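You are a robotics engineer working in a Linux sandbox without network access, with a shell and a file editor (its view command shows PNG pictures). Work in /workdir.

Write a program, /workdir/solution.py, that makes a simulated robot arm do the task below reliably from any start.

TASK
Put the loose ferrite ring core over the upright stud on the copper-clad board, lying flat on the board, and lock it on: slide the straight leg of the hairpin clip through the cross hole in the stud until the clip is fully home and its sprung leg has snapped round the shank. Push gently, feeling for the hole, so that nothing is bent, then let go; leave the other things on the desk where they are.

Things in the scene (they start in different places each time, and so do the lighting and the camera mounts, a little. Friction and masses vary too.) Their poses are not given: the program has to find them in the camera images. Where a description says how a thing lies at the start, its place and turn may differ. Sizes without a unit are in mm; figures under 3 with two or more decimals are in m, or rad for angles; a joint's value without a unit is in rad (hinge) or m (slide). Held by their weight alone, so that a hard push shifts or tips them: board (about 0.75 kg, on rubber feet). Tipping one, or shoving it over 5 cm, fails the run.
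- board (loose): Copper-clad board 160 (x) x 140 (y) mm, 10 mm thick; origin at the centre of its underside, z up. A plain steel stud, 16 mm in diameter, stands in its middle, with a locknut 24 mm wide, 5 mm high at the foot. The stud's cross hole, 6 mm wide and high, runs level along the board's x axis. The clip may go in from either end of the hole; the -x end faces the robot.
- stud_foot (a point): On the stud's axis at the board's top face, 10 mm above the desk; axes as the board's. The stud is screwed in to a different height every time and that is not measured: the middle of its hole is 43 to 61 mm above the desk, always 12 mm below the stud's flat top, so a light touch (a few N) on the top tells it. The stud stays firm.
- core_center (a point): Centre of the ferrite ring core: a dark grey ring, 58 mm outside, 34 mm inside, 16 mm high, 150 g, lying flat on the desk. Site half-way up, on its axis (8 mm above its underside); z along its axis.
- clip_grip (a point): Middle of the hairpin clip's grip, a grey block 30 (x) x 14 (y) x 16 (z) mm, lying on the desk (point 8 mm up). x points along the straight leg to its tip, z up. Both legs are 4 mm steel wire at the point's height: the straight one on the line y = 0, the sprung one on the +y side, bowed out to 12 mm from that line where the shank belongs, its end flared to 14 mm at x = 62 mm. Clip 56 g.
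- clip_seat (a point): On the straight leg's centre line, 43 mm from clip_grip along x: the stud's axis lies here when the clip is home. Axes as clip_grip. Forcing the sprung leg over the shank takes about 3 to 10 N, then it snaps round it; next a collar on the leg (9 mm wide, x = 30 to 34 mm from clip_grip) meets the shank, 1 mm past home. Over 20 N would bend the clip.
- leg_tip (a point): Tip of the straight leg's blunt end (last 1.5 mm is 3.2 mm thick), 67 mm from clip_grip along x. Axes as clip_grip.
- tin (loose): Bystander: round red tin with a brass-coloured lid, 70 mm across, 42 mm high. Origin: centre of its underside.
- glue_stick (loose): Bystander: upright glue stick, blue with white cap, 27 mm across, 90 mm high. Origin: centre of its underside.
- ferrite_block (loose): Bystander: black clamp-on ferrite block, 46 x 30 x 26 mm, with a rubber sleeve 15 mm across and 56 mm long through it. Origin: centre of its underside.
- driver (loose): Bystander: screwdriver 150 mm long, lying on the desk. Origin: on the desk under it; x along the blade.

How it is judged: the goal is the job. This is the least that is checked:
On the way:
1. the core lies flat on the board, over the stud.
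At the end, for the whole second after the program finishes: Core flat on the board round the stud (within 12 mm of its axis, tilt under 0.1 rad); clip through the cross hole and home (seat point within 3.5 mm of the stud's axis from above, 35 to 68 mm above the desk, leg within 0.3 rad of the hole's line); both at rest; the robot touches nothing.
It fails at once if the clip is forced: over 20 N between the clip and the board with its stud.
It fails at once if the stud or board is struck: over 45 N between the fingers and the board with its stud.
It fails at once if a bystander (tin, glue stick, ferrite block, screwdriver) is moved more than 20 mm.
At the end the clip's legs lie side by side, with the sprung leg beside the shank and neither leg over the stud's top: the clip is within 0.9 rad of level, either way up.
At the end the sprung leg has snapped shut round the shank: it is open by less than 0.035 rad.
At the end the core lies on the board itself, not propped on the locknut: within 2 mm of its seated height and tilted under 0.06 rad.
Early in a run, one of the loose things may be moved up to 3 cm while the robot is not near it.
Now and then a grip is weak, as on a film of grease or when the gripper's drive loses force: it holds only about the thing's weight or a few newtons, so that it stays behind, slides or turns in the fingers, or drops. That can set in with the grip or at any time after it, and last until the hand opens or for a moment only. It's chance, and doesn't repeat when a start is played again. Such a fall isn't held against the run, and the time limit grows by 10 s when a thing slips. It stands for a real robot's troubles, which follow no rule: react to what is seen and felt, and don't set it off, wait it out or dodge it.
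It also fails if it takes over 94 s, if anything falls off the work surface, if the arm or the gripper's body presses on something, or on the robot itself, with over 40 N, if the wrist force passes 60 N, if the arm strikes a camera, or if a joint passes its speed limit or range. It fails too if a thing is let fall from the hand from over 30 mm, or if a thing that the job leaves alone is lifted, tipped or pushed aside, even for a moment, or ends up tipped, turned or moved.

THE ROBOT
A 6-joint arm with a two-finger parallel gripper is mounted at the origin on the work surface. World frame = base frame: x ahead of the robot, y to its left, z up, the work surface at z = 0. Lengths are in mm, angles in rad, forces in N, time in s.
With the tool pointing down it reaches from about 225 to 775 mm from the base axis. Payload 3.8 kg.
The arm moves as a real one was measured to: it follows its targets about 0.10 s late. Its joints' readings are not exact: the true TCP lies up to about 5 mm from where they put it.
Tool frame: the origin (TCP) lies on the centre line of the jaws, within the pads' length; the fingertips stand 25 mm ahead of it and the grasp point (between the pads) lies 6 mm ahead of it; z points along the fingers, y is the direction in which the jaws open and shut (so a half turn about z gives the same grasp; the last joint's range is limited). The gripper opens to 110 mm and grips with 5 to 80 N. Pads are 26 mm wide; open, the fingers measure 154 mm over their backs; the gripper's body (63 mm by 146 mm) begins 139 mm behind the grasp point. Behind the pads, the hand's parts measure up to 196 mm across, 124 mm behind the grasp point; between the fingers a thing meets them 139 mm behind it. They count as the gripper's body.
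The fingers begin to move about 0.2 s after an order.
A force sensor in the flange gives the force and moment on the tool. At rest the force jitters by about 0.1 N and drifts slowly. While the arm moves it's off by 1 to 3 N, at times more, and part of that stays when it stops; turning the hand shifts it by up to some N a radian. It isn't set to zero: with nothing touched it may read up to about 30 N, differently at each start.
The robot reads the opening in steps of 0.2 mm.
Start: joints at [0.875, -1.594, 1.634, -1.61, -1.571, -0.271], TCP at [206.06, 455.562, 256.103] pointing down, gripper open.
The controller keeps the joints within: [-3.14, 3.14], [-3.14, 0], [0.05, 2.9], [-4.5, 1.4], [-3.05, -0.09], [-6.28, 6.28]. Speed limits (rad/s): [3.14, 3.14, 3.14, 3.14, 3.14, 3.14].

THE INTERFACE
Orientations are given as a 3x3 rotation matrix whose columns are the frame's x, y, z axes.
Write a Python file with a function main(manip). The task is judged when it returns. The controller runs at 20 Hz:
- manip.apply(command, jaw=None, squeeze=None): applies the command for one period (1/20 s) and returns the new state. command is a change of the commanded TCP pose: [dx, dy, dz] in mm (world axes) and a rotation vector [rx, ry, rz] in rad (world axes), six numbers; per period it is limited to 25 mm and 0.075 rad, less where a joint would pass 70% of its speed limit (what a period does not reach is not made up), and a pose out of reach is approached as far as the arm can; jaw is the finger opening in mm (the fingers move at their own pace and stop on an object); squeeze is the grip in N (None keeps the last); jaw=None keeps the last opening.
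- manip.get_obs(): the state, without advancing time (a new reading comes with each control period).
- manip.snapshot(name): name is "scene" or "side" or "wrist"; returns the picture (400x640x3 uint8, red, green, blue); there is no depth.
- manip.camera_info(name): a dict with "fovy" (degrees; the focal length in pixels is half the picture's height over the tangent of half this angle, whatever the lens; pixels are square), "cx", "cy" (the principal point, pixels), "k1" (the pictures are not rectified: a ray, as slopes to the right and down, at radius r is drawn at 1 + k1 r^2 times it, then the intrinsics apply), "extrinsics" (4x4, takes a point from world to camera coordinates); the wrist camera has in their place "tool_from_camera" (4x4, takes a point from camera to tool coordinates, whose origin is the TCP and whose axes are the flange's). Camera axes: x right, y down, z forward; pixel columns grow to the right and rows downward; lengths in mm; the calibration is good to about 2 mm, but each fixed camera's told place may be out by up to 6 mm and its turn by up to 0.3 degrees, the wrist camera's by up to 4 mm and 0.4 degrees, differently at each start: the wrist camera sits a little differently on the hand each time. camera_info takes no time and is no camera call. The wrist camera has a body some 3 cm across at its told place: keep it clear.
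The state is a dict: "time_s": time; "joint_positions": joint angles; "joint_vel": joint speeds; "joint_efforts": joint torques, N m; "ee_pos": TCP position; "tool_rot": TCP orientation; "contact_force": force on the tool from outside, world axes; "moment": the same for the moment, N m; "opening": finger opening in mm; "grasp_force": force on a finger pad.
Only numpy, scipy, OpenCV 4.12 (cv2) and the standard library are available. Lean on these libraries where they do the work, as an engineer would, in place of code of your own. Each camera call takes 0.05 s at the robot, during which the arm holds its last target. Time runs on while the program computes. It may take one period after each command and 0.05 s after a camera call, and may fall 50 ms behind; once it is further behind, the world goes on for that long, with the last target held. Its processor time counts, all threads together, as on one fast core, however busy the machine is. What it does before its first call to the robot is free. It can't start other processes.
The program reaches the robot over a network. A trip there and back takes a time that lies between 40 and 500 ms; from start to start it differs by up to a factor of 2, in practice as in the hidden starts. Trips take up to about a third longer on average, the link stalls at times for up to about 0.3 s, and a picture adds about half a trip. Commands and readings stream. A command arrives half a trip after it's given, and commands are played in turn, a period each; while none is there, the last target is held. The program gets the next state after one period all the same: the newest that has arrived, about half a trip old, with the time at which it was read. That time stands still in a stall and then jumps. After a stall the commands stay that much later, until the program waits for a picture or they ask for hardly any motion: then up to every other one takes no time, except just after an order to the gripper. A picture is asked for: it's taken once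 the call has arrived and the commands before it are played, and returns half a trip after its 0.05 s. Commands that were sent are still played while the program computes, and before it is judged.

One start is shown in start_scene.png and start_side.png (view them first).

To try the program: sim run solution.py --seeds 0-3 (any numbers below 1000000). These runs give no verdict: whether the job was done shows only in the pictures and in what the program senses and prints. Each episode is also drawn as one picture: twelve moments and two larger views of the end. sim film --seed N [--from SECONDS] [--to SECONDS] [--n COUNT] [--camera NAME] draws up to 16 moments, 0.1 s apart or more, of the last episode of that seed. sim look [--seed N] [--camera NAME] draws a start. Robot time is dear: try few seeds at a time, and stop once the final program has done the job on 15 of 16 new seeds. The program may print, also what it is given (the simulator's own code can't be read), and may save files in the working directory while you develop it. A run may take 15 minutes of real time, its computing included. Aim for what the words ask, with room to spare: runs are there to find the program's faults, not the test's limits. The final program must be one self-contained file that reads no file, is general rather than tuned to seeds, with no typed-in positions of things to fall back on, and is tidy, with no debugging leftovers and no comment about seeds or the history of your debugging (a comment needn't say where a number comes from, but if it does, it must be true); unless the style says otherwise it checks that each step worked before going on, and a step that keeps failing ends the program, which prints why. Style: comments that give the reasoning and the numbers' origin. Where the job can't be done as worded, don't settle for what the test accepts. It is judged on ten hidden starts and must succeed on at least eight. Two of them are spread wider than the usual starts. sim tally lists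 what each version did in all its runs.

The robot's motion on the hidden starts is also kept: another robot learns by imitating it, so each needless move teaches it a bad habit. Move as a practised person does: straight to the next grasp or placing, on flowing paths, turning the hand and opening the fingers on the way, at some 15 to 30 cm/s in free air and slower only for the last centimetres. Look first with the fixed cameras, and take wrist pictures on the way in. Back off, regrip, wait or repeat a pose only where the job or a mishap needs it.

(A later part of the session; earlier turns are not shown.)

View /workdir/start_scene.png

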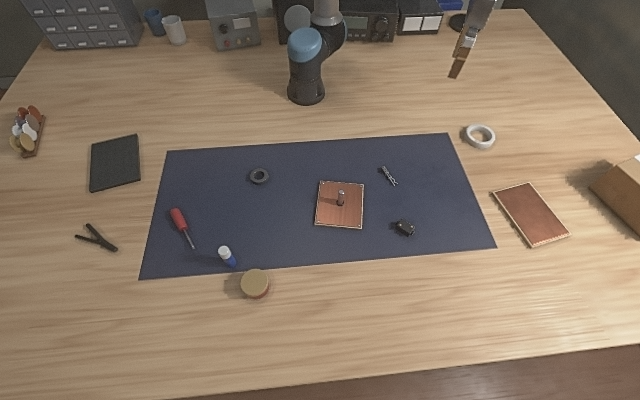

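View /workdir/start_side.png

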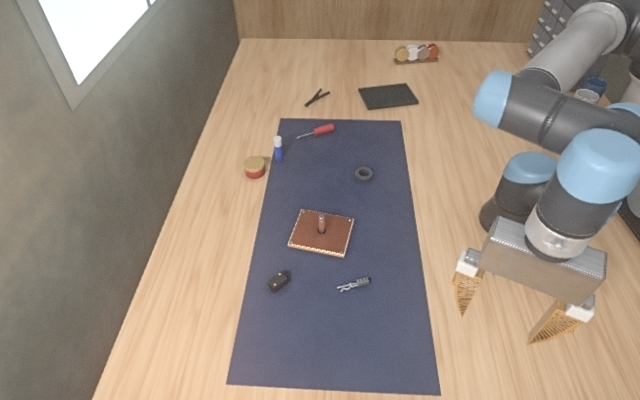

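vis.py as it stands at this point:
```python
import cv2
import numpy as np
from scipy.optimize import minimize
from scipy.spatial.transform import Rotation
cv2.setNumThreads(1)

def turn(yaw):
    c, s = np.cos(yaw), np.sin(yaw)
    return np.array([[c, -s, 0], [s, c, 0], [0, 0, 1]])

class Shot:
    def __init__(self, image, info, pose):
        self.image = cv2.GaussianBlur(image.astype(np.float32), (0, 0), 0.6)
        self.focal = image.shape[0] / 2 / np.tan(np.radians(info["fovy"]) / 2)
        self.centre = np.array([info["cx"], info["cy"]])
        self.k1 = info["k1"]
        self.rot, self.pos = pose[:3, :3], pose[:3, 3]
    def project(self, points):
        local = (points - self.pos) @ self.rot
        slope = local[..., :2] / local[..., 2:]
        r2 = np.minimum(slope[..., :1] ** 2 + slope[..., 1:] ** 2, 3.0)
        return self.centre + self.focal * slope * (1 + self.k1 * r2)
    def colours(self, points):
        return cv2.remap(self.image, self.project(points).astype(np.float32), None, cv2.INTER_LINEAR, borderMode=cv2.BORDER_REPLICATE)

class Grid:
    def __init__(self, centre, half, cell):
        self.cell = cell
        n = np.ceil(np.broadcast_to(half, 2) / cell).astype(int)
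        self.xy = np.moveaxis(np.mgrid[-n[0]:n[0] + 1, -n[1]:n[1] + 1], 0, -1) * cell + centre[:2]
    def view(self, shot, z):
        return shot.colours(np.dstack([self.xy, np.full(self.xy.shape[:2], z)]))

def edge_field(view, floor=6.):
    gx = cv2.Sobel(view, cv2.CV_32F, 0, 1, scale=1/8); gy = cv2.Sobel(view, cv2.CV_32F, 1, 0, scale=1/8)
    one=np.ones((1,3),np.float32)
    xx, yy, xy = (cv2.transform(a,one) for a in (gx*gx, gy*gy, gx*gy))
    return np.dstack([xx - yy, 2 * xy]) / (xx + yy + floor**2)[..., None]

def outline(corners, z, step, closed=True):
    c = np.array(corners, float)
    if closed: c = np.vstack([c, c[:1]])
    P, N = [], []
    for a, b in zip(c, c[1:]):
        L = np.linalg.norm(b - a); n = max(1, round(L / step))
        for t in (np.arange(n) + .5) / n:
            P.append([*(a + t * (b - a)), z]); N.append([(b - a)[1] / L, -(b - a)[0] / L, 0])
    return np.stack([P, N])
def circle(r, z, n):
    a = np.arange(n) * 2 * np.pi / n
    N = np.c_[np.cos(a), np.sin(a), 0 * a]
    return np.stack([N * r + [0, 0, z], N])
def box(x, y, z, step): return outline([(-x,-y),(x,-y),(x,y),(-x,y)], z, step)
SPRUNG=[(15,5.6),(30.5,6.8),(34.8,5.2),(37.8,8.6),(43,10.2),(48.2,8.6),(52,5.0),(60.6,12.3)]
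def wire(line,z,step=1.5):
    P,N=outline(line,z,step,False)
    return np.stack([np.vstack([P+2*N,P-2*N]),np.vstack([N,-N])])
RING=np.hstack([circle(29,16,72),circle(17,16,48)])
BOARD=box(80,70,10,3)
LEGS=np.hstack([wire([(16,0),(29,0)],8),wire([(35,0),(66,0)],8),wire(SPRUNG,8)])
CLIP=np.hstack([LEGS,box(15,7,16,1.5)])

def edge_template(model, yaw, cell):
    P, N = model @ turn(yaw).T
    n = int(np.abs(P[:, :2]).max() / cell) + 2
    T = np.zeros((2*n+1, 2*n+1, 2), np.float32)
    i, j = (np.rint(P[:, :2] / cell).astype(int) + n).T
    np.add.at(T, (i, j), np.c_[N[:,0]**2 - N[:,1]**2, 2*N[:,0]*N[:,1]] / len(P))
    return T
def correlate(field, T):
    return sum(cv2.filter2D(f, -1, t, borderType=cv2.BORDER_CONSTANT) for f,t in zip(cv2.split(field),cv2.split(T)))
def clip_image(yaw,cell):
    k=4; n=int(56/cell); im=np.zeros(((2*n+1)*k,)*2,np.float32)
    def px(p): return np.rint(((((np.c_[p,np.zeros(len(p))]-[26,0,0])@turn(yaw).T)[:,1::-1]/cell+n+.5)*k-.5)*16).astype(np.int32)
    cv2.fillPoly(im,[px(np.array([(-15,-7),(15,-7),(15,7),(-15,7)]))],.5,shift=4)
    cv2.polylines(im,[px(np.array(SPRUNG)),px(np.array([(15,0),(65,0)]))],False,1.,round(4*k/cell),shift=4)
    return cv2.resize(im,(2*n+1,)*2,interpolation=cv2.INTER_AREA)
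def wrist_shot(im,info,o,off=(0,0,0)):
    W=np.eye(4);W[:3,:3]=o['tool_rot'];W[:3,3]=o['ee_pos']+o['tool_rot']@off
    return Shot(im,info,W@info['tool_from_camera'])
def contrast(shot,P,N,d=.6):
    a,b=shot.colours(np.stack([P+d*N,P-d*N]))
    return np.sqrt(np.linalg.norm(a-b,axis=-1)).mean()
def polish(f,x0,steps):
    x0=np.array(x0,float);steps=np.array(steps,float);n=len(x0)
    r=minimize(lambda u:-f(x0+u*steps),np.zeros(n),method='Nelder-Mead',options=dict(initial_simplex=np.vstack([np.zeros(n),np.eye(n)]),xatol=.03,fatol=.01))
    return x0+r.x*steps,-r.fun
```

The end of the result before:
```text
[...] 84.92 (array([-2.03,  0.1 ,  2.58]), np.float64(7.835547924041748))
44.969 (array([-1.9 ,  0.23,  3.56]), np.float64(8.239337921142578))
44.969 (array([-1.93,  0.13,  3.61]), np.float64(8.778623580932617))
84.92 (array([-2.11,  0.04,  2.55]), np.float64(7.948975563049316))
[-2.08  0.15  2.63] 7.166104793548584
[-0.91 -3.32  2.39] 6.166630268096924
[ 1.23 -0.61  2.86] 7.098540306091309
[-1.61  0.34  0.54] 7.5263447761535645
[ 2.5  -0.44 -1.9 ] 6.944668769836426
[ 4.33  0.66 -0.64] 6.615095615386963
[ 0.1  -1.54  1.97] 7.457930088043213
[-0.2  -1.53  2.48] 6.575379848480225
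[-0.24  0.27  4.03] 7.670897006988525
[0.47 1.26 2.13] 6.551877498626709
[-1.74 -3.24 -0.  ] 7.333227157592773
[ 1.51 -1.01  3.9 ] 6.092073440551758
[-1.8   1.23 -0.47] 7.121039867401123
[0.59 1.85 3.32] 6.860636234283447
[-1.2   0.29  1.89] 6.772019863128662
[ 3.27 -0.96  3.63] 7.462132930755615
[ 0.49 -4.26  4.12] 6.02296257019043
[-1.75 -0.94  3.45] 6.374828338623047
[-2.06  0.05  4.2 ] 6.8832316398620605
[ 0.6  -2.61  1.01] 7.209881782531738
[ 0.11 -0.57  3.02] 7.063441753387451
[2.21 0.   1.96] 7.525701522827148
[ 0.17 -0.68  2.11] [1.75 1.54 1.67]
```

```bash
cd /workdir; cat > solution.py <<'E'
"""Put the ferrite core over the stud and lock it on with the hairpin clip.

The fixed cameras tell roughly where things are; a wrist picture on the way in
tells exactly. The cross hole leaves the leg only 1 mm a side, far less than the
arm's and the cameras' errors, so the leg is aimed by relative measurements in
which those errors cancel: sideways from one picture that shows both the leg and
the stud's top, in height from touching that top with the leg itself.

Lengths are in mm, angles in rad, forces in N. Positions are in the world as the
joint readings tell it, in which the desk may lie a few mm off z = 0.
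"""
from collections import deque, namedtuple

import cv2
import numpy as np
from numpy.linalg import norm
from scipy.ndimage import uniform_filter1d
from scipy.optimize import minimize
from scipy.spatial.transform import Rotation

cv2.setNumThreads(1)  # The processor time of all threads counts, so more gain nothing.

# Sizes from the task's description.
PERIOD = 0.05
FINGERTIP = 25.0         # Ahead of the TCP.
BOARD_HALF = np.array([80.0, 70.0])
BOARD_TOP = 10.0
STUD_RADIUS = 8.0
STUD_TOPS = (55.0, 73.0)  # The hole is at 43 to 61 mm, the top 12 mm above it.
HOLE_DEPTH = 12.0
WIRE_RADIUS = 2.0
LEG_HEIGHT = 8.0         # Of the legs' centre lines when the clip lies flat.
SEAT = 43.0              # From the clip's grip along the straight leg, as is TIP.
TIP = 67.0

# Motion.
SPEED = 290.0            # mm/s in free air.
ACCELERATION = 700.0     # mm/s^2: full speed in 0.4 s.
TURN_RATE = 1.3          # rad/s, under the controller's 1.5.
TRAVEL = 130.0           # TCP height: what is carried clears the 90 mm glue stick.
STAND_BACK = 20.0        # Looking from this far short keeps a thing clear of the fingers.

# Grips.
CORE_JAW = 76.0          # 9 mm a side round the core.
CORE_SQUEEZE = 30.0      # 20 times the core's weight.
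CLIP_JAW = 30.0          # Narrow, because the clip may lie right beside the board.
CLIP_SQUEEZE = 75.0      # Firm: a touch at the tip has a 60 mm lever on the pads.
GRIP_BACK = 2.0          # Behind the block's middle, so the pads leave the sprung leg free.
PUSH_LIMIT = 14.0        # Above the 10 N the snap may take, under the 20 N that bend the clip.

TRIES = 5
UP = np.array([0.0, 0.0, 1.0])


class Mishap(Exception):
    """A step did not work; the message tells what was seen or felt."""


def turn(yaw):
    """Rotation about the vertical."""
    c, s = np.cos(yaw), np.sin(yaw)
    return np.array([[c, -s, 0.0], [s, c, 0.0], [0.0, 0.0, 1.0]])


def wrap(angle):
    return (angle + np.pi) % (2 * np.pi) - np.pi


def at_height(point, z):
    return np.array([point[0], point[1], z])


class Pose(namedtuple("Pose", "pos yaw")):
    """A level frame: its origin and its turn about the vertical."""

    def world(self, local):
        return self.pos + np.asarray(local) @ turn(self.yaw).T

    def local(self, world):
        return (world - self.pos) @ turn(self.yaw)


# --------------------------------------------------------------------------- outlines
# An outline is an array [points, outward normals] of a thing's edges seen from above.
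# Matching edges rather than colours copes with glare, shadows and tinted light.

def polyline(corners, z, step):
    """Edge points along the corners, with normals to the right of the way."""
    points, normals = [], []
    for a, b in zip(np.array(corners, float), np.array(corners[1:], float)):
        count = max(1, round(norm(b - a) / step))
        dx, dy = (b - a) / norm(b - a)
        points += [[*(a + (i + 0.5) / count * (b - a)), z] for i in range(count)]
        normals += [[dy, -dx, 0.0]] * count
    return np.array([points, normals])


def rectangle(x, y, z, step):
    return polyline([(-x, -y), (x, -y), (x, y), (-x, y), (-x, -y)], z, step)


def circle(radius, z, count):
    angles = np.linspace(0, 2 * np.pi, count, endpoint=False)
    normals = np.c_[np.cos(angles), np.sin(angles), np.zeros(count)]
    return np.array([radius * normals + z * UP, normals])


def wire(centre_line, z):
    points, normals = polyline(centre_line, z, 1.5)
    return np.hstack([[points + side * WIRE_RADIUS * normals, side * normals] for side in (1, -1)])


def fingertips(opening):
    """Both fingertips' silhouettes in the tool frame; slopes measured in wrist pictures."""
    t = np.linspace(0.08, 0.92, 14)[:, None]
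    points, normals = [], []
    for side in (1, -1):
        front = np.array([-13.0, side * (opening / 2 - 0.3), FINGERTIP])
        back = front + [26.0, 0.0, 0.0]
        points += [front + t * (back - front),
                   front + [0, side, 0] + 30 * t * [0, 0.43 * side, -1],
                   back + 30 * t * [0, 0.03 * side, -1]]
        normals += [np.tile(normal, (len(t), 1)) for normal in
                    ([0, -side, 0], [-0.9, 0.4 * side, 0], [0.4, -0.9 * side, 0])]
    return np.array([np.vstack(points), np.vstack(normals)])


# Each thing's origin is on its underside. The sprung leg's centre line was traced in a
# wrist picture; the gap in the straight leg's outline is the collar.
SPRUNG_LEG = [(15, 5.6), (30.5, 6.8), (34.8, 5.2), (37.8, 8.6), (43, 10.2), (48.2, 8.6),
              (52, 5.0), (60.6, 12.3)]
CORE = np.hstack([circle(29, 16, 72), circle(17, 16, 48) * [[[1]], [[-1]]]])
BOARD = rectangle(*BOARD_HALF, BOARD_TOP, 3)
STUD_TOP = circle(STUD_RADIUS, 0, 36)
LEGS = np.hstack([wire(line, LEG_HEIGHT) for line in
                  ([(16, 0), (29, 0)], [(35, 0), (66, 0)], SPRUNG_LEG)]
                 + [polyline([(x, -2 * s), (x, 2 * s)], LEG_HEIGHT, 1)
                    for x, s in ((TIP, 0.8), (34, 2), (30, -2))])
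CLIP = np.hstack([LEGS, rectangle(15, 7, 16, 1.5)])
MIRROR = np.array([1.0, -1.0, 1.0])  # Turns the clip's outline into that of one upside down.


# --------------------------------------------------------------------------- vision

class Shot:
    """A picture, and the pose (4x4, camera to world) of the camera that took it."""

    def __init__(self, image, info, pose):
        self.image = cv2.GaussianBlur(image.astype(np.float32), (0, 0), 0.6)
        self.focal = image.shape[0] / 2 / np.tan(np.radians(info["fovy"]) / 2)
        self.centre = np.array([info["cx"], info["cy"]])
        self.k1 = info["k1"]
        self.rot, self.pos = pose[:3, :3], pose[:3, 3]

    def project(self, points):
        local = (points - self.pos) @ self.rot
        slope = local[..., :2] / local[..., 2:]
        # The cap lies outside the picture; without it the lens model folds far points back in.
        r2 = np.minimum(slope[..., :1] ** 2 + slope[..., 1:] ** 2, 3.0)
        return self.centre + self.focal * slope * (1 + self.k1 * r2)

    def colours(self, points):
        pixels = self.project(points).astype(np.float32).reshape(-1, points.shape[-2], 2)
        return cv2.remap(self.image, pixels, None, cv2.INTER_LINEAR,
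                         borderMode=cv2.BORDER_REPLICATE).reshape(points.shape)

    def steps(self, points, normals):
        """Colour just inside each edge point less that just outside, about a pixel each way."""
        return self.colours(points - 0.6 * normals) - self.colours(points + 0.6 * normals)


# Scores for how well an outline sits on a picture's edges. The root keeps a few strong
# edges, such as a highlight, from outvoting the rest.

def any_edge(steps):
    return np.sqrt(norm(steps, axis=-1)).mean(-1)


def warm_edge(steps):
    """For the orange fingers and the copper board, which are redder than what lies round."""
    return np.sqrt(norm(steps, axis=-1) + np.maximum(steps[..., 0] - steps[..., 2], 0)).mean(-1)


def steel_edge(steps):
    """For bare steel, which has more blue in it than the copper and the core behind it."""
    return (np.sign(steps[..., 2]) * np.sqrt(np.abs(steps[..., 2]))).mean(-1)


def maximise(score, start, scales):
    """Local maximum of score; scales are the first steps, and it ends at 3% of them."""
    n = len(start)
    result = minimize(lambda u: -score(start + u * scales), np.zeros(n), method="Nelder-Mead",
                      options={"initial_simplex": np.vstack([np.zeros(n), np.eye(n)]),
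                               "xatol": 0.03, "fatol": 0.02})
    return start + result.x * scales, -result.fun


def lattice(*axes):
    return np.stack(np.meshgrid(*axes, indexing="ij"), -1)


def spread(reach, step):
    count = round(reach / step)
    return step * np.arange(-count, count + 1)


def refine(shot, outline, pose, edge, scales):
    """Fit an outline to a fraction of a pixel. Scales are for x, y, z, yaw; 0 holds one fixed."""
    free = np.nonzero(scales)[0]
    values = np.r_[pose.pos, pose.yaw]

    def score(trial):
        values[free] = trial
        points, normals = outline @ turn(values[3]).T
        return edge(shot.steps(points + values[:3], normals))

    values[free], best = maximise(score, values[free], np.array(scales)[free])
    return Pose(values[:3], values[3]), best


class Plane:
    """A level grid on which pictures are redrawn to scale, as if seen from straight above."""

    def __init__(self, centre, reach, cell):
        reach_x, reach_y = np.broadcast_to(reach, 2)
        self.cell = cell
        self.points = centre + lattice(spread(reach_x, cell), spread(reach_y, cell), [0.0])[:, :, 0]

    def view(self, shot, height):
        return shot.colours(self.points + height * UP)

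    def edges(self, shot, height):
        """Edge directions as doubled angles, so that it is all one which side is brighter."""
        view = cv2.GaussianBlur(self.view(shot, height), (0, 0), 0.5)
        gx = cv2.Sobel(view, cv2.CV_32F, 0, 1, scale=1 / 8)
        gy = cv2.Sobel(view, cv2.CV_32F, 1, 0, scale=1 / 8)
        xx, yy, xy = (product @ np.ones(3, np.float32) for product in (gx * gx, gy * gy, gx * gy))
        strength = xx + yy + 36  # Slopes under 6 grey levels a cell are mostly noise.
        return (xx - yy) / strength, 2 * xy / strength

    def match(self, edges, outline, yaw):
        """For each cell, the outline's agreement with the edges there: 1 at best, 0 by chance."""
        points, normals = outline @ turn(yaw).T
        cells = np.rint(points[:, :2] / self.cell).astype(int)
        low = np.minimum(cells.min(0), 0)
        nx, ny = normals[:, :2].T
        total = 0
        for field, weights in zip(edges, (nx * nx - ny * ny, 2 * nx * ny)):
            kernel = np.zeros(np.maximum(cells.max(0), 0) - low + 1, np.float32)
            np.add.at(kernel, tuple((cells - low).T), weights / len(cells))
            total = total + cv2.filter2D(field, -1, kernel, anchor=(-low[::-1]).tolist(),
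                                         borderType=cv2.BORDER_CONSTANT)
        return total

    def best(self, scores, yaws):
        """The pose and score of the highest of scores[yaw, cell]."""
        k, i, j = np.unravel_index(np.argmax(scores), np.shape(scores))
        return Pose(self.points[i, j].copy(), yaws[k]), scores[k][i, j]


def search(shot, outline, guess, reach, cell, turns=(0.0,)):
    """Best place for an outline within about reach of a guessed pose, and its agreement."""
    plane = Plane(guess.pos, reach + norm(outline[0, :, :2], axis=1).max(), cell)
    edges = plane.edges(shot, outline[0, :, 2].mean())
    near = np.abs(plane.points - guess.pos).max(-1) <= reach
    yaws = guess.yaw + np.asarray(turns)
    return plane.best([plane.match(edges, outline, yaw) * near for yaw in yaws], yaws)


def find_stud_top(shots, guess, reach, height_reach):
    """Centre of the stud's top. Two shots from different places also fix its height."""
    def score(centres):
        return sum(steel_edge(shot.steps(centres[..., None, :] + STUD_TOP[0], STUD_TOP[1]))
                   for shot in shots) / len(shots)

    trials = guess + lattice(spread(reach, 1), spread(reach, 1), spread(height_reach, 1.5))
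    trials = trials.reshape(-1, 3)
    top, quality = maximise(score, trials[score(trials).argmax()],
                            np.array([0.5, 0.5, 1.0 if height_reach else 0.0]))
    if quality < 1.5:
        raise Mishap("the stud's top is not to be seen")
    return top


def camera_error(shot, opening):
    """How far the wrist camera sits from its told place, from a shot in the tool frame."""
    points, normals = fingertips(opening)

    def score(errors):
        return warm_edge(shot.steps(points - errors[..., None, :], normals))

    # Up to 4 mm of shift, and 0.4 degrees of turn that look like 1.5 mm more.
    trials = lattice(spread(6, 1), spread(6, 0.75), [-2.0, 1.0, 4.0]).reshape(-1, 3)
    return maximise(score, trials[score(trials).argmax()], np.array([0.5, 0.5, 1.5]))[0]


class Survey:
    """The arm's whole working area as the two fixed cameras see it."""

    CENTRE, REACH = np.array([500.0, 0.0, 0.0]), (300, 510)

    def __init__(self, manip):
        self.shots = []
        for name in ("scene", "side"):
            info = manip.camera_info(name)
            self.shots.append(Shot(manip.snapshot(name), info, np.linalg.inv(info["extrinsics"])))

    @staticmethod
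    def agree(plane, scene, side):
        """Mean of both cameras' scores, allowing for calibrations that differ by 8 mm or so."""
        size = 2 * round(8 / plane.cell) + 1
        return (scene + cv2.dilate(side, np.ones((size, size), np.uint8))) / 2

    def find(self, outline, cell, yaws):
        plane = Plane(self.CENTRE, self.REACH, cell)
        edges = [plane.edges(shot, outline[0, 0, 2]) for shot in self.shots]
        return plane.best([self.agree(plane, *(plane.match(e, outline, yaw) for e in edges))
                           for yaw in yaws], yaws)[0]

    def core(self):
        return self.find(CORE, 2.5, [0.0])

    def board(self):
        return self.find(BOARD, 6.0, spread(1.5, 0.1))  # Its -x end faces the robot.

    def clips(self, count):
        """The likeliest poses of the clip, best first; which end is which is left open.

        From here the wires are hardly a pixel wide, too thin for edges. The clip shows
        as a narrow streak that is brighter than its ground in all three colours.
        """
        plane = Plane(self.CENTRE, self.REACH, 3.0)
        disc = cv2.getStructuringElement(cv2.MORPH_ELLIPSE, (11, 11))
        streaks = []
        for shot in self.shots:
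            grey = plane.view(shot, LEG_HEIGHT).min(-1)
            streaks.append(np.tanh((cv2.morphologyEx(grey, cv2.MORPH_TOPHAT, disc) - 8).clip(0) / 25))
        yaws, scores = spread(1.5, 0.2), []
        for yaw in yaws:
            local = lattice(spread(54, plane.cell), spread(54, plane.cell)) @ turn(yaw)[:2, :2]
            x, y = np.abs(np.moveaxis(local, -1, 0))
            inside = (x < 40) & (y < 8)
            around = (x < 54) & (y < 20) & ((x > 44) | (y > 12))
            kernel = (inside / inside.sum() - 1.5 * around / around.sum()).astype(np.float32)
            scores.append(self.agree(plane, *(cv2.filter2D(s, -1, kernel) for s in streaks)))
        scores, poses = np.array(scores), []
        for _ in range(count):
            middle = plane.best(scores, yaws)[0]
            poses.append(Pose(middle.world([-26, -3, 0]), middle.yaw))  # From middle to grip.
            scores[:, norm(plane.points - middle.pos, axis=-1) < 50] = -1
        return poses

    def free_yaw(self, centre, wanted):
        """The hand's yaw, near the wanted one, that leaves the open fingers most room."""
        plane = Plane(centre, 100, 2.5)
        clutter = np.minimum(*(cv2.blur(np.hypot(*plane.edges(shot, 10)), (5, 5))
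                               for shot in self.shots))

        def cost(yaw):
            x, y, _ = np.abs(np.moveaxis(Pose(centre, yaw).local(plane.points), -1, 0))
            return clutter[(x < 28) & (y > 42) & (y < 90)].mean() + 0.03 * abs(yaw - wanted)

        return min(wanted + spread(1.5, 0.25), key=cost)


# --------------------------------------------------------------------------- motion

def timed_path(points, radius, speed, end_speed):
    """One position a period along the points, their corners rounded off."""
    points = [p for i, p in enumerate(points) if i == 0 or norm(p - points[i - 1]) > 1e-3]
    if len(points) == 1:
        return np.array(points)
    t = np.linspace(0, 1, 40)[:, None]
    curve = [points[0]]
    for i in range(1, len(points) - 1):
        corner, ends = points[i], []
        for j in (i - 1, i + 1):
            share = 0.99 if j in (0, len(points) - 1) else 0.49  # Inner legs serve two corners.
            leg = points[j] - corner
            ends.append(corner + leg * min(share, radius / norm(leg)))
        curve += list((1 - t) ** 2 * ends[0] + 2 * t * (1 - t) * corner + t ** 2 * ends[1])
    curve = np.array(curve + [points[-1]])
    along = np.r_[0, np.cumsum(norm(np.diff(curve, axis=0), axis=1))]

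    def position(distances):
        return np.column_stack([np.interp(distances, along, axis) for axis in curve.T])

    # The fastest pace that keeps to the acceleration in bends, setting off and stopping.
    s, ds = np.linspace(0, along[-1], 200, retstep=True)
    bend = np.r_[0, norm(np.diff(position(s), 2, axis=0), axis=1), 0] / ds ** 2
    v2 = np.minimum(speed ** 2, 2 * ACCELERATION / (uniform_filter1d(bend, 5) + 1e-9))
    v2[[0, -1]] = 0, end_speed ** 2
    gain = 2 * ACCELERATION * s
    v2 = np.minimum(np.minimum.accumulate(v2 - gain) + gain,
                    np.minimum.accumulate((v2 + gain)[::-1])[::-1] - gain)
    v = np.sqrt(v2.clip(0))
    times = np.r_[0, np.cumsum(2 * ds / (v[1:] + v[:-1]))]
    ticks = np.linspace(0, times[-1], int(np.ceil(times[-1] / PERIOD)) + 1)
    return position(np.interp(ticks[1:], times, s))


class Arm:
    """Keeps the commanded pose. The hand points down; its yaw is its camera side's bearing."""

    def __init__(self, manip):
        self.manip = manip
        self.state = manip.get_obs()
        self.pos, self.rot = self.state["ee_pos"].copy(), self.state["tool_rot"].copy()
        self.yaw = np.arctan2(-self.rot[1, 0], -self.rot[0, 0])
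        self.jaw, self.squeeze = None, None
        self.forces = deque([self.state["contact_force"]], maxlen=10)
        self.camera = manip.camera_info("wrist")
        self.camera_error = None

    @property
    def pose(self):
        return Pose(self.pos, self.yaw)

    @property
    def force(self):
        return self.state["contact_force"]

    def step(self, pos, yaw):
        rot = turn(yaw) * [-1, 1, -1]
        command = np.r_[pos - self.pos, Rotation.from_matrix(rot @ self.rot.T).as_rotvec()]
        self.state = self.manip.apply(command, jaw=self.jaw, squeeze=self.squeeze)
        self.pos, self.rot, self.yaw = pos, rot, yaw
        self.forces.append(self.force)

    def hold(self, until, seconds):
        """Stay put until a condition holds; False if the time runs out first."""
        for _ in range(round(seconds / PERIOD)):
            if until():
                return True
            self.step(self.pos, self.yaw)
        return until()

    def move(self, *points, yaw=None, radius=50.0, speed=SPEED, end_speed=0.0, stop=None):
        """Go by way of the points in one sweep. False if the stop condition ended it early."""
        path = timed_path([self.pos, *points], radius, speed, end_speed)
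        start, swing = self.yaw, 0.0 if yaw is None else yaw - self.yaw
        # The turn eases in and out, which makes its peak rate 1.5 times the mean. It takes
        # place in the upper part of a path, where the fingers are clear of everything.
        high = np.nonzero(path[:, 2] > min(100, path[:, 2].max() - 25))[0]
        stretch = max(1.0, 1.5 * abs(swing) / (TURN_RATE * PERIOD * len(high)))
        ticks = np.linspace(-1, len(path) - 1, int(np.ceil(stretch * len(path))) + 1)[1:]
        knots = np.vstack([self.pos, path])
        for tick in ticks:
            share = np.clip((tick + 1 - high[0]) / (high[-1] + 1 - high[0]), 0, 1)
            pos = np.array([np.interp(tick + 1, np.arange(len(knots)), axis) for axis in knots.T])
            self.step(pos, start + swing * share ** 2 * (3 - 2 * share))
            if stop and stop():
                return False
        return True

    def creep(self, goal, speed, stop):
        """Go straight and slowly, feeling the way. False if the stop condition ended it early."""
        direction = (goal - self.pos) / max(norm(goal - self.pos), 1e-9)
        while (left := (goal - self.pos) @ direction) > 1e-6:
            # Readings trail the orders by about 0.2 s. A larger lead means the link has
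            # stalled, and orders sent now would be carried out unfelt.
            lead = (self.pos - self.state["ee_pos"]) @ direction
            stride = 0.0 if lead > 0.3 * speed + 1.5 else min(left, speed * PERIOD)
            self.step(self.pos + stride * direction, self.yaw)
            if stop():
                return False
        return True

    def arrived(self, within=0.3):
        return norm(self.state["ee_pos"] - self.pos) < within

    def grip(self, squeeze):
        """Close the fingers and return the opening at which they stopped."""
        self.jaw, self.squeeze = 0.0, squeeze
        openings = deque(maxlen=3)
        before = self.state["opening"]

        def closed():
            openings.append(self.state["opening"])
            return openings[0] < before - 2 and np.ptp(openings) < 0.5 and (
                self.state["grasp_force"] > 0.1 or openings[0] < 2)

        self.hold(closed, 1.5)
        return self.state["opening"]

    def release(self, jaw):
        self.jaw = jaw
        self.hold(lambda: self.state["opening"] > jaw - 8, 1.5)

    def look(self):
        """A wrist shot. The first also corrects the camera's place by the open fingertips."""
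        # The last 1.5 mm of lag are gone by the time the request reaches the camera.
        self.hold(lambda: self.arrived(1.5), 0.5)
        image = self.manip.snapshot("wrist")
        self.state = self.manip.get_obs()
        mount = np.array(self.camera["tool_from_camera"])
        if self.camera_error is None:
            self.camera_error = camera_error(Shot(image, self.camera, mount), self.state["opening"])
        mount[:3, 3] += self.camera_error
        tool = np.eye(4)
        tool[:3, :3], tool[:3, 3] = self.state["tool_rot"], self.state["ee_pos"]
        return Shot(image, self.camera, tool @ mount)


# --------------------------------------------------------------------------- the job

class Job:
    def __init__(self, manip):
        self.manip = manip
        self.arm = Arm(manip)
        self.survey = Survey(manip)
        self.board = self.survey.board()  # Its z is the desk's height once measured.
        self.core = self.survey.core()
        self.clips = self.survey.clips(3)
        self.stud_top = None

    def floor(self, point):
        on_board = (np.abs(self.board.local(point)[:2]) < BOARD_HALF).all()
        return self.board.pos[2] + (BOARD_TOP if on_board else 0.0)

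    def travel(self, goal, yaw, stop=None):
        arm = self.arm
        way = [at_height(arm.pos, TRAVEL)] if arm.pos[2] < TRAVEL - 1 else []
        if goal[2] < TRAVEL - 1:
            way.append(at_height(goal, TRAVEL))
        return arm.move(*way, goal, yaw=yaw, stop=stop)

    def hover(self, thing, jaw):
        self.arm.jaw = jaw
        self.travel(at_height(thing.world([-STAND_BACK, 0, 0]), TRAVEL), thing.yaw)
        return self.arm.look()

    def take(self, grip, squeeze, width):
        arm = self.arm
        arm.move(grip.pos + 60 * UP, grip.pos, yaw=grip.yaw, radius=40)
        opening = arm.grip(squeeze)
        if not width - 6 < opening < width + 2:
            raise Mishap(f"the fingers closed to {opening:.0f} mm on a thing {width} mm wide")
        return lambda: arm.state["opening"] < opening - 5

    def place_core(self):
        arm = self.arm
        guess = Pose(at_height(self.core.pos, self.floor(self.core.pos)),
                     self.survey.free_yaw(self.core.pos, self.board.yaw))
        shot = self.hover(guess, CORE_JAW)
        core, agreement = search(shot, CORE, guess, 50, 1.5)
        core, q = refine(shot, CORE, core, any_edge, (0.7, 0.7, 0, 0))
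        print("core", core, agreement, q, guess, arm.camera_error)
        rise = FINGERTIP + 5
        lost = self.take(Pose(core.pos + rise * UP, guess.yaw), CORE_SQUEEZE, 58)
        if not self.travel(at_height(self.board.world([-50, 0, 0]), TRAVEL), self.board.yaw, lost):
            raise Mishap("the core slipped from the fingers")
        above = arm.look()
        board, agreement = search(above, BOARD, self.board, 45, 2.5, spread(0.2, 0.04))
        self.board, q = refine(above, BOARD, board, warm_edge, (1, 1, 2, 0.01))
        print("board", self.board, agreement, q)
        held, agreement = search(above, CORE, Pose(arm.pos - rise * UP, 0), 14, 1.0)
        held, q = refine(above, CORE, held, any_edge, (0.5, 0.5, 0, 0))
        print("held", arm.pose.local(held.pos), agreement, q)
        seat = at_height(self.board.pos + arm.pos - held.pos, core.pos[2] + BOARD_TOP + rise)
        base = arm.force
        arm.move(at_height(seat, 112), seat + 2.5 * UP, radius=25, speed=200, end_speed=6,
                 stop=lambda: lost() or norm(arm.force - base) > 8)
        arm.creep(seat - 4 * UP, 6, lambda: arm.force[2] - arm.forces[0][2] > 2.5)
        print("set down", arm.state["ee_pos"] - seat)
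        arm.release(CORE_JAW)
        beside = arm.look()
        core, agreement = search(beside, CORE, Pose(self.board.pos + BOARD_TOP * UP, 0), 12, 1.0)
        core, q = refine(beside, CORE, core, any_edge, (0.5, 0.5, 0, 0))
        self.stud_top = find_stud_top([above, beside], self.board.pos + np.mean(STUD_TOPS) * UP, 3, 12)
        print("seated", core.pos - self.board.pos, agreement, q, "top", self.stud_top - self.board.pos)

    def fit_clip(self):
        arm = self.arm
        guess = Pose(at_height(self.clips[0].pos, self.board.pos[2]), self.clips[0].yaw)
        shot = self.hover(guess, CLIP_JAW)
        clip, agreement = search(shot, CLIP, guess, 48, 1.5, spread(0.42, 0.06))
        clip, q = refine(shot, CLIP, clip, any_edge, (0.7, 0.7, 0, 0.02))
        print("clip", clip, agreement, q, guess)
        rise = FINGERTIP + 3
        lost = self.take(Pose(clip.world([-GRIP_BACK, 0, rise]), clip.yaw), CLIP_SQUEEZE, 14)
        stud = Pose(self.stud_top, self.board.yaw)
        on_top = rise - LEG_HEIGHT + WIRE_RADIUS
        if not self.travel(stud.world([-15 - TIP - GRIP_BACK, 0, on_top + 6]), stud.yaw, lost):
            raise Mishap("the clip slipped from the fingers")
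        shot = arm.look()
        stud = Pose(find_stud_top([shot], self.stud_top, 6, 0), stud.yaw)
        expected = Pose(arm.pose.world([GRIP_BACK, 0, -rise]), arm.yaw)
        held, agreement = search(shot, LEGS, expected, 8, 0.8)
        held, q = refine(shot, LEGS, held, any_edge, (0.5, 0.5, 0, 0.01))
        print("held", expected.local(held.pos), held.yaw - arm.yaw, agreement, q, "stud", stud.pos - self.stud_top)
        tip = arm.pose.local(held.world([TIP, 0, 0]))

        def hand(x, z):
            return stud.world([x - tip[0], -tip[1], z])

        arm.move(hand(-2, on_top + 6), hand(-2, on_top + 2.5), radius=5, speed=60, end_speed=5)
        arm.creep(hand(-2, on_top - 5), 5, lambda: arm.force[2] - arm.forces[0][2] > 1.5)
        felt = arm.force[2] - arm.forces[0][2]
        touch = arm.state["ee_pos"][2] + felt / 2.5 - stud.pos[2]
        print("touch", touch - on_top, felt)
        hole = touch - WIRE_RADIUS - HOLE_DEPTH
        arm.move(hand(-3, touch + 2), hand(-12, touch + 2), hand(-12, hole), hand(-10, hole),
                 radius=3, speed=60, end_speed=8)
        base = np.median(arm.forces, 0)
        ahead = turn(stud.yaw)[:, 0]
        ok = arm.creep(hand(-3, hole), 8, lambda: (base - arm.force) @ ahead > 3)
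        print("entered", ok)
        if not ok:
            return
        ok = arm.creep(hand(TIP - SEAT, hole), 15, lambda: (base - arm.force) @ ahead > PUSH_LIMIT)
        shot = arm.look()
        top = find_stud_top([shot], stud.pos, 8, 0)
        expected = Pose(arm.pose.world([GRIP_BACK, 0, -rise]), arm.yaw)
        held, agreement = search(shot, LEGS, expected, 8, 0.8)
        held, q = refine(shot, LEGS, held, any_edge, (0.5, 0.5, 0, 0.01))
        print("pushed", ok, expected.local(held.pos), agreement, q, "stud", stud.local(top), "seat", held.local(top))
        arm.release(CLIP_JAW)
        arm.move(arm.pos + 50 * UP)
        arm.look()


def main(manip):
    job = Job(manip)
    try:
        job.place_core()
        job.fit_clip()
    except Mishap as why:
        print(why)
E
cat > wrap.py <<'E'

# ---- development wrapper
import pickle as _pk, os as _os, builtins as _b
np.set_printoptions(precision=2,suppress=True,linewidth=200)
class _M:
    def __init__(s,m): s.m=m;s.log=[];s.pics=[];s.p=m.get_obs()['ee_pos'].copy();s.o=m.get_obs();s.txt=[]
    def get_obs(s): return s.m.get_obs()
    def camera_info(s,n): return s.m.camera_info(n)
    def apply(s,c,jaw=None,squeeze=None):
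        c,jaw,squeeze=_fault(s,c,jaw,squeeze)
        o=s.o=s.m.apply(c,jaw=jaw,squeeze=squeeze);s.p=s.p+c[:3]
        s.log.append(np.r_[o['time_s'],s.p,o['ee_pos'],o['contact_force'],o['opening'],o['grasp_force'],np.arctan2(-o['tool_rot'][1,0],-o['tool_rot'][0,0]),o['moment']]);return o
    def snapshot(s,n):
        im=s.m.snapshot(n);s.pics.append((n,im,s.m.camera_info(n),s.m.get_obs()));return im
def _fault(s,c,j,q): return c,j,q
_main=main
def main(m):
    global print
    w=_M(m);key='%d'%abs(m.camera_info('scene')['extrinsics'][0,3]*100);w.key=int(key)
    def print(*a):
        t='%5.1f '%m.get_obs()['time_s']+' '.join('%.2f'%x if isinstance(x,(float,np.floating)) else ('%s@%.3f'%(x.pos,x.yaw) if isinstance(x,Pose) else str(x)) for x in a);w.txt.append(t);_b.print(t)
    try: _main(w)
    finally:
        print('key',key);_pk.dump((np.array(w.log),w.pics,w.txt),open('/workdir/r/%s.pkl'%key,'wb'))
E
mkdir -p r; cat > t5.py <<'E'
from solution import *
import pickle,glob,time
np.set_printoptions(precision=2,suppress=True,linewidth=200)
class M:
    def __init__(s,D):s.D=D
    def camera_info(s,n):return s.D[n+'_i']
    def snapshot(s,n):return s.D[n]
ob=Plane.best
sc=[]
def best(s,a,b):
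    r=ob(s,a,b);sc.append(r[1]);return r
Plane.best=best
for f in sorted(glob.glob('d/p*')):
    sc.clear();t=time.process_time();s=Survey(M(pickle.load(open(f,'rb'))));b=s.board();c=s.core();t1=time.process_time();k=s.clips(3);t2=time.process_time()
    print(f[2:5],b.pos[:2],round(b.yaw,2),c.pos[:2],round(s.free_yaw(c.pos,b.yaw)-b.yaw,2),k[0].pos[:2],round(k[0].yaw,2),k[1].pos[:2],np.array(sc),np.diff([t,t1,t2]))
E
OPENBLAS_NUM_THREADS=1 python3 t5.py
```

```text
p00 [566.  48.] -0.4 [ 530.  -207.5] 0.0 [279. 507.] 0.0 [375. 507.] [0.82 0.74 0.72 0.69 0.69] [0.15 0.11]
p01 [566. 108.] 0.4 [472.5 427.5] 0.75 [ 492.88 -154.64] -0.4 [634.78 131.15] [0.89 0.82 0.79 0.5  0.46] [0.15 0.11]
p03 [566.  84.] 0.1 [ 517.5 -217.5] 0.0 [498. 240.] 0.0 [495. 144.] [0.82 0.74 0.76 0.56 0.54] [0.14 0.11]
p04 [542.  54.] -0.4 [515. 300.] 0.0 [ 535.11 -104.11] 0.2 [648. 507.] [0.79 0.87 0.75 0.6  0.59] [0.14 0.11]
p05 [590.  66.] -0.4 [ 577.5 -152.5] 0.0 [645. 507.] 0.0 [456. 270.] [0.85 0.73 0.77 0.75 0.71] [0.14 0.11]
p06 [656.  30.] -0.2 [ 437.5 -102.5] 0.0 [411. 369.] 0.0 [599.92 101.23] [0.8  0.8  0.69 0.5  0.46] [0.14 0.11]
p07 [554. 108.] 0.3 [ 475. -120.] 0.0 [363. 402.] 0.0 [ 651. -513.] [0.78 0.67 0.6  0.6  0.56] [0.15 0.11]
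p08 [566. 102.] -0.3 [392.5 277.5] 0.0 [ 612. -201.] 0.0 [285. 507.] [0.77 0.82 0.69 0.68 0.66] [0.14 0.11]
p09 [566.  54.] -0.1 [460.  407.5] 0.0 [651. 507.] 0.0 [600. 507.] [0.83 0.76 0.72 0.54 0.5 ] [0.15 0.11]
p10 [590.  54.] 0.3 [392.5 212.5] 0.0 [ 491.92 -123.77] -0.2 [285. 507.] [0.82 0.82 0.73 0.53 0.52] [0.15 0.11]
p11 [602.  42.] -0.3 [ 372.5 -240. ] 0.0 [471.22 365.11] 0.4 [291. 507.] [0.82 0.63 0.63 0.54 0.49] [0.14 0.11]
p12 [548. 108.] -0.3 [412.5 312.5] 0.0 [ 420.88 -238.64] -0.4 [582.88 163.36] [0.87 0.85 0.73 0.51 0.49] [0.15 0.11]
p13 [626.  -6.] -0.4 [ 447.5 -155. ] 0.0 [400.11 270.89] 0.2 [ 600. -375.] [0.77 0.73 0.66 0.65 0.54] [0.15 0.11]
p14 [614. 156.] -0.2 [ 590. -205.] 0.0 [551.85 303.2 ] -0.6 [ 627. -402.] [0.85 0.76 0.73 0.59 0.54] [0.15 0.12]
p15 [590.  60.] 0.3 [435.  392.5] 0.0 [648. 507.] 0.0 [571.11 -95.11] [0.85 0.83 0.79 0.69 0.66] [0.15 0.11]
p16 [584.  72.] -0.1 [450. 250.] 0.0 [ 434.85 -251.8 ] -0.6 [648. 507.] [0.81 0.79 0.67 0.57 0.52] [0.15 0.12]
p17 [578.  96.] -0.4 [ 377.5 -210. ] 0.0 [388.11 288.89] 0.2 [540.88 175.36] [0.9  0.77 0.7  0.47 0.4 ] [0.16 0.12]
p18 [572.  60.] -0.1 [410. 415.] -0.75 [540. -45.] 0.0 [651. 507.] [0.84 0.85 0.67 0.59 0.54] [0.16 0.12]
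p19 [560.  90.] -0.4 [415.  337.5] 0.0 [ 408.24 -239.16] 0.6 [519.88 169.36] [0.85 0.85 0.71 0.54 0.49] [0.16 0.12]
p20 [554. 108.] -0.4 [535.  327.5] 0.0 [ 593.92 -165.77] -0.2 [642. 507.] [0.83 0.83 0.71 0.68 0.64] [0.16 0.12]
p21 [542.  60.] 0.0 [517.5 367.5] 0.0 [ 453. -270.] 0.0 [477. 120.] [0.87 0.87 0.78 0.64 0.61] [0.16 0.12]
p22 [584.  78.] -0.4 [ 550.  -202.5] 0.0 [285. 507.] 0.0 [642. 507.] [0.87 0.8  0.72 0.7  0.68] [0.16 0.12]
```

```bash
cd /workdir; cat > t6.py <<'E'
from solution import *
import vis
import pickle,glob,time
np.set_printoptions(precision=2,suppress=True,linewidth=200)
class M:
    def __init__(s,D):s.D=D
    def camera_info(s,n):return s.D[n+'_i']
    def snapshot(s,n):return s.D[n]
truth=[(530,302),(520,-165),(527,240),(562,-97),(487,267),(440,367),(392,400),(640,-202),(622,-207),(520,-127),(497,375),(450,-250),(427,272),(575,287),(597,-90),(460,-265),(415,295),(570,-42),(432,-222),(617,-167),(480,-267),(417,350)]
R={}
for f,tr in zip(sorted(glob.glob('d/p*')),truth):
    s=Survey(M(pickle.load(open(f,'rb'))));b=s.board()
    pl=Plane(s.CENTRE,(310,540),3.);disc=cv2.getStructuringElement(cv2.MORPH_ELLIPSE,(11,11))
    V=[pl.view(x,8) for x in s.shots]
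    th=[cv2.morphologyEx(v.min(-1),cv2.MORPH_TOPHAT,disc) for v in V]
    st=[np.tanh((t-8).clip(0)/25) for t in th]
    A,B,C,E=[],[],[],[];ed=[pl.edges(x,10) for x in s.shots]
    for yaw in spread(1.5,.2):
        local = lattice(spread(54, 3), spread(54, 3)) @ turn(yaw)[:2, :2]
        x, y = np.abs(np.moveaxis(local, -1, 0));inside = (x < 40) & (y < 8);around = (x < 54) & (y < 20) & ((x > 44) | (y > 12))
        k = (inside / inside.sum() - 1.5 * around / around.sum()).astype(np.float32)
        A.append(s.agree(pl,*(cv2.filter2D(t,-1,k) for t in st)))
        T=np.maximum(vis.clip_image(yaw,3),0);m=cv2.dilate((T>0).astype('u1'),np.ones((7,7)))>0
        T=(T-T[m].mean())*m;T/=np.linalg.norm(T);m=m.astype('f4')
        def ncc(w):
            mu=cv2.filter2D(w,-1,m);return cv2.filter2D(w,-1,T)/np.sqrt(np.maximum(cv2.filter2D(w*w,-1,m)-mu*mu/m.sum(),0)+m.sum()*36)
        B.append(s.agree(pl,*map(ncc,th)))
        E.append(s.agree(pl,*(pl.match(e,CLIP-[[[26,3,0]],[[0,0,0]]],yaw) for e in ed)))
    A,B,E=map(np.array,(A,B,E))
    near=norm(pl.points[...,:2]-tr,axis=-1)<15;far=(norm(pl.points[...,:2]-tr,axis=-1)>50)&(abs(pl.points[...,1])<485)&~(abs(b.local(pl.points)[...,:2])<BOARD_HALF+10).all(-1)
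    for n,S in dict(A=A,B=B,E=E,AB=(A+B)/2).items():
        Mx=S.max(0);R.setdefault(n,[]).append((Mx[near].max(),Mx[far].max(),*pl.points[far][Mx[far].argmax()][:2]))
for n,r in R.items():
    r=np.array(r);d=r[:,0]-r[:,1];print(n,d.mean(),np.sort(d)[:6],r[:,0].min(),r[:,1].max());print(r[np.argsort(d)[:3]])
E
OPENBLAS_NUM_THREADS=1 python3 t6.py
```

```text
A 0.24863537739623676 [0.02 0.09 0.14 0.18 0.21 0.21] 0.5029489994049072 0.6477481126785278
[[   0.66    0.65  626.   -372.  ]
 [   0.5     0.41  584.   -336.  ]
 [   0.73    0.59  653.   -399.  ]]
B 0.19093007933009754 [0.08 0.13 0.15 0.16 0.17 0.17] 0.6806641817092896 0.6818403005599976
[[   0.68    0.61  731.     96.  ]
 [   0.8     0.67  602.   -435.  ]
 [   0.75    0.6   266.    237.  ]]
E -0.04731214859268882 [-0.14 -0.13 -0.1  -0.09 -0.08 -0.06] 0.2897874414920807 0.44959306716918945
[[   0.29    0.43  731.    -45.  ]
 [   0.29    0.42  728.     99.  ]
 [   0.34    0.44  728.   -303.  ]]
AB 0.20607392354445023 [0.09 0.11 0.12 0.15 0.15 0.16] 0.5996286869049072 0.6372935771942139
[[   0.72    0.64  626.   -375.  ]
 [   0.72    0.61  602.   -432.  ]
 [   0.6     0.48  578.   -339.  ]]
```

```bash
cd /workdir; cat > ed.py <<'E'
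import re
s=open('solution.py').read()
a=s.index('    def clips(self, count):');b=s.index('    def free_yaw')
s=s[:a]+'''    def clips(self, board, count):
        """The likeliest poses of the clip off the board, best first, up to a half turn.

        From here the wires are hardly a pixel wide, too thin for edges. The clip shows as
        a streak that is brighter than its ground in all three colours. It is scored by
        its shape and by how well it stands alone, which keeps out the mat's edge and
        ranks the screwdriver's blade lower.
        """
        plane = Plane(self.CENTRE, np.add(self.REACH, 30), 3.0)
        disc = cv2.getStructuringElement(cv2.MORPH_ELLIPSE, (11, 11))
        streaks = [cv2.morphologyEx(plane.view(shot, LEG_HEIGHT).min(-1), cv2.MORPH_TOPHAT, disc)
                   for shot in self.shots]
        drawing = np.zeros((60, 120), np.float32)  # 1 mm a pixel, the grip at (34, 27).
        drawing[20:35, 19:50] = 0.5
        cv2.polylines(drawing, [np.int32(np.rint(line) + (34, 27))
                                for line in (SPRUNG_LEG, [(15, 0), (65, 0)])], False, 1.0, 3)
        drawing = cv2.blur(drawing, (3, 3))
        yaws, scores = spread(1.6, 0.2), []
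        for yaw in yaws:
            local = lattice(spread(54, plane.cell), spread(54, plane.cell)) @ turn(yaw)[:2, :2]
            x, y = np.abs(np.moveaxis(local, -1, 0))
            inside, window = (x < 40) & (y < 8), (x < 54) & (y < 20)
            around = window & ((x > 44) | (y > 12))
            alone = np.float32(inside / inside.sum() - 1.5 * around / around.sum())
            shape = cv2.remap(drawing, np.float32(local + (60, 30)), None, cv2.INTER_LINEAR)
            shape = (shape - shape[window].mean()) * window
            both = []
            for streak in streaks:
                mean, power = (cv2.filter2D(a, -1, np.float32(window / window.sum()))
                               for a in (streak, streak * streak))
                scatter = np.sqrt(window.sum() * (power - mean * mean + 36))
                both.append(cv2.filter2D(streak, -1, shape / norm(shape)) / scatter
                            + cv2.filter2D(np.tanh((streak - 8).clip(0) / 25), -1, alone))
            scores.append(self.agree(plane, *both))
        scores, poses = np.array(scores), []
        scores[:, (np.abs(board.local(plane.points)[..., :2]) < BOARD_HALF + 10).all(-1)] = -1
        scores[:, np.abs(plane.points[..., 1]) > self.REACH[1] - 25] = -1
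        for _ in range(count):
            middle = plane.best(scores, yaws)[0]
            poses.append(Pose(middle.world([-26, -3, 0]), middle.yaw))  # From middle to grip.
            scores[:, norm(plane.points - middle.pos, axis=-1) < 50] = -1
        return poses

'''+s[b:]
s=s.replace('self.survey.clips(3)','self.survey.clips(self.board, 3)')
open('solution.py','w').write(s)
E
python3 ed.py; sed -i 's/s.clips(3)/s.clips(b,3)/' t5.py; OPENBLAS_NUM_THREADS=1 python3 t5.py
cat > go.sh <<'E'
#!/bin/bash
# usage: go.sh seeds [faultfile]
cd /workdir; cat solution.py wrap.py $2 > dev.py; sim run dev.py --seeds $1
E
chmod +x go.sh; ./go.sh 0-2
```

```text
p00 [566.  48.] -0.4 [ 530.  -207.5] 0.0 [504.22 293.11] 0.4 [ 722.76 -201.92] [0.82 0.74 1.44 0.9  0.85] [0.16 0.58]
p01 [566. 108.] 0.4 [472.5 427.5] 0.75 [ 492.88 -154.64] -0.4 [ 578.48 -437.5 ] [0.89 0.82 1.61 0.96 0.85] [0.15 0.57]
p03 [566.  84.] 0.1 [ 517.5 -217.5] 0.0 [501. 240.] 0.0 [728.76 242.08] [0.82 0.74 1.55 0.97 0.86] [0.15 0.56]
p04 [542.  54.] -0.4 [515. 300.] 0.0 [534. -99.] 0.0 [ 615. -363.] [0.79 0.87 1.54 1.22 0.93] [0.15 0.56]
p05 [590.  66.] -0.4 [ 577.5 -152.5] 0.0 [459. 267.] 0.0 [ 565.11 -359.11] [0.85 0.73 1.53 1.15 0.7 ] [0.15 0.57]
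p06 [656.  30.] -0.2 [ 437.5 -102.5] 0.0 [411. 369.] 0.0 [ 499.11 -437.11] [0.8  0.8  1.49 0.98 0.98] [0.15 0.57]
p07 [554. 108.] 0.3 [ 475. -120.] 0.0 [366. 402.] 0.0 [ 582.24 -410.16] [0.78 0.67 1.36 0.9  0.77] [0.15 0.57]
p08 [566. 102.] -0.3 [392.5 277.5] 0.0 [ 612. -204.] 0.0 [725.76  -9.92] [0.77 0.82 1.45 0.94 0.9 ] [0.14 0.55]
p09 [566.  54.] -0.1 [460.  407.5] 0.0 [ 596.85 -191.8 ] -0.6 [ 558.24 -353.16] [0.83 0.76 1.21 0.96 0.86] [0.14 0.54]
p10 [590.  54.] 0.3 [392.5 212.5] 0.0 [ 495.88 -118.64] -0.4 [ 607.11 -413.11] [0.82 0.82 1.53 1.13 0.86] [0.14 0.54]
p11 [602.  42.] -0.3 [ 372.5 -240. ] 0.0 [471.22 365.11] 0.4 [ 549.22 -429.89] [0.82 0.63 1.39 0.92 0.81] [0.14 0.55]
p12 [548. 108.] -0.3 [412.5 312.5] 0.0 [ 423.88 -238.64] -0.4 [ 615.22 -381.89] [0.87 0.85 1.51 0.97 0.81] [0.14 0.54]
p13 [626.  -6.] -0.4 [ 447.5 -155. ] 0.0 [400.11 267.89] 0.2 [ 600. -372.] [0.77 0.73 1.5  1.28 0.96] [0.14 0.54]
p14 [614. 156.] -0.2 [ 590. -205.] 0.0 [554.73 307.56] -0.8 [ 624. -402.] [0.85 0.76 1.57 1.23 0.89] [0.14 0.55]
p15 [590.  60.] 0.3 [435.  392.5] 0.0 [571.11 -95.11] 0.2 [ 734.76 -397.9 ] [0.85 0.83 1.47 1.   0.95] [0.14 0.55]
p16 [584.  72.] -0.1 [450. 250.] 0.0 [ 434.85 -251.8 ] -0.6 [260.76 284.08] [0.81 0.79 1.38 1.   0.83] [0.14 0.54]
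p17 [578.  96.] -0.4 [ 377.5 -210. ] 0.0 [388.11 288.89] 0.2 [725.76 -39.92] [0.9  0.77 1.43 0.87 0.85] [0.14 0.54]
p18 [572.  60.] -0.1 [410. 415.] -0.75 [540. -45.] 0.0 [731.76 119.08] [0.84 0.85 1.34 0.93 0.85] [0.14 0.54]
p19 [560.  90.] -0.4 [415.  337.5] 0.0 [ 405.22 -234.89] 0.4 [731.76 113.08] [0.85 0.85 1.46 0.9  0.87] [0.14 0.54]
p20 [554. 108.] -0.4 [535.  327.5] 0.0 [ 593.92 -165.77] -0.2 [257.76 418.1 ] [0.83 0.83 1.46 0.95 0.91] [0.14 0.54]
p21 [542.  60.] 0.0 [517.5 367.5] 0.0 [ 455.92 -264.77] -0.2 [ 576. -432.] [0.87 0.87 1.46 1.2  1.07] [0.14 0.55]
p22 [584.  78.] -0.4 [ 550.  -202.5] 0.0 [393.24 336.84] 0.6 [ 501.22 -444.89] [0.87 0.8  1.46 1.   0.93] [0.15 0.54]
seed 0: ran (18.08 s, 0.86 s of it while the program computed)
  peaks (forces smoothed over 0.04 s; joint_speed as a share of its limit): {'wrist_N': 4.12, 'joint_speed': 0.25}
  printed:
      4.5 core [ 541.33 -206.68    0.  ]@-0.400 0.92 6.35 [ 530.  -207.5    0. ]@-0.400 [-2.26  0.    1.31]
      7.8 board [577.42  47.37   1.16]@-0.413 0.79 8.70
      7.8 held [ -0.27  -0.4  -30.  ] 0.69 5.95
      9.3 set down [-0.12  0.03  1.04]
      9.9 seated [ 0.95  0.46 10.  ] 0.58 4.83 top [-2.43 -2.73 74.31]
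     11.9 clip [514.14 293.38   1.16]@0.443 0.73 8.84 [504.22 293.11   1.16]@0.400
     15.1 held [-0.68  0.24  0.  ] 0.00 0.69 7.35 stud [-1.45  3.18  0.  ]
     15.5 touch 5.49 1.91
     16.7 entered False
     16.7 key 9518
seed 1: ran (22.73 s, 0.87 s of it while the program computed)
  peaks (forces smoothed over 0.04 s; joint_speed as a share of its limit): {'wrist_N': 12.58, 'joint_speed': 0.24}
  printed:
      3.1 core [468.8  432.05   0.  ]@1.150 0.89 5.63 [472.5 427.5   0. ]@1.150 [-1.49 -2.83  2.01]
      6.8 board [563.16 109.93  -0.51]@0.424 0.74 8.98
      6.8 held [ -0.54   0.7  -30.  ] 0.60 5.00
      8.5 set down [-0.09 -0.01  0.07]
      9.1 seated [ 1.92 -0.07 10.  ] 0.70 4.73 top [ 0.36 -1.2  62.62]
     11.2 clip [ 494.97 -151.07   -0.51]@-0.451 0.75 8.01 [ 492.88 -154.64   -0.51]@-0.400
     14.8 held [-0.32  0.03  0.  ] 0.01 0.75 8.02 stud [-1.01  1.12  0.  ]
     16.4 touch -1.19 2.37
     17.8 entered True
     20.0 pushed True [-1.38 -0.33  0.  ] 0.50 6.82 stud [1.27 3.76 0.  ] seat [45.46  3.03 21.19]
     21.4 key 13813
seed 2: ran (14.05 s, 0.88 s of it while the program computed)
  peaks (forces smoothed over 0.04 s; joint_speed as a share of its limit): {'wrist_N': 3.59, 'joint_speed': 0.37}
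  printed:
      3.5 core [515.49 299.44   0.  ]@-0.400 0.93 6.49 [515. 300.   0.]@-0.400 [-2.88 -0.2  -0.93]
      6.9 board [553.04  76.91   1.56]@-0.349 0.75 10.06
      6.9 held [  0.08  -1.   -30.  ] 0.66 5.52
      8.6 set down [0.02 0.   0.04]
      9.3 seated [ 1.04  0.19 10.  ] 0.59 4.46 top [-0.15 -0.62 66.88]
     11.2 clip [ 539.37 -103.23    1.56]@0.061 0.73 9.03 [534.   -99.     1.56]@0.000
     12.6 the fingers closed to 8 mm on a thing 14 mm wide
     12.6 key 7362
seed 0 drawn, picture: /workdir/pics/film_26_0.png
seed 1 drawn, picture: /workdir/pics/film_26_1.png
seed 2 drawn, picture: /workdir/pics/film_26_2.png
3 run
```

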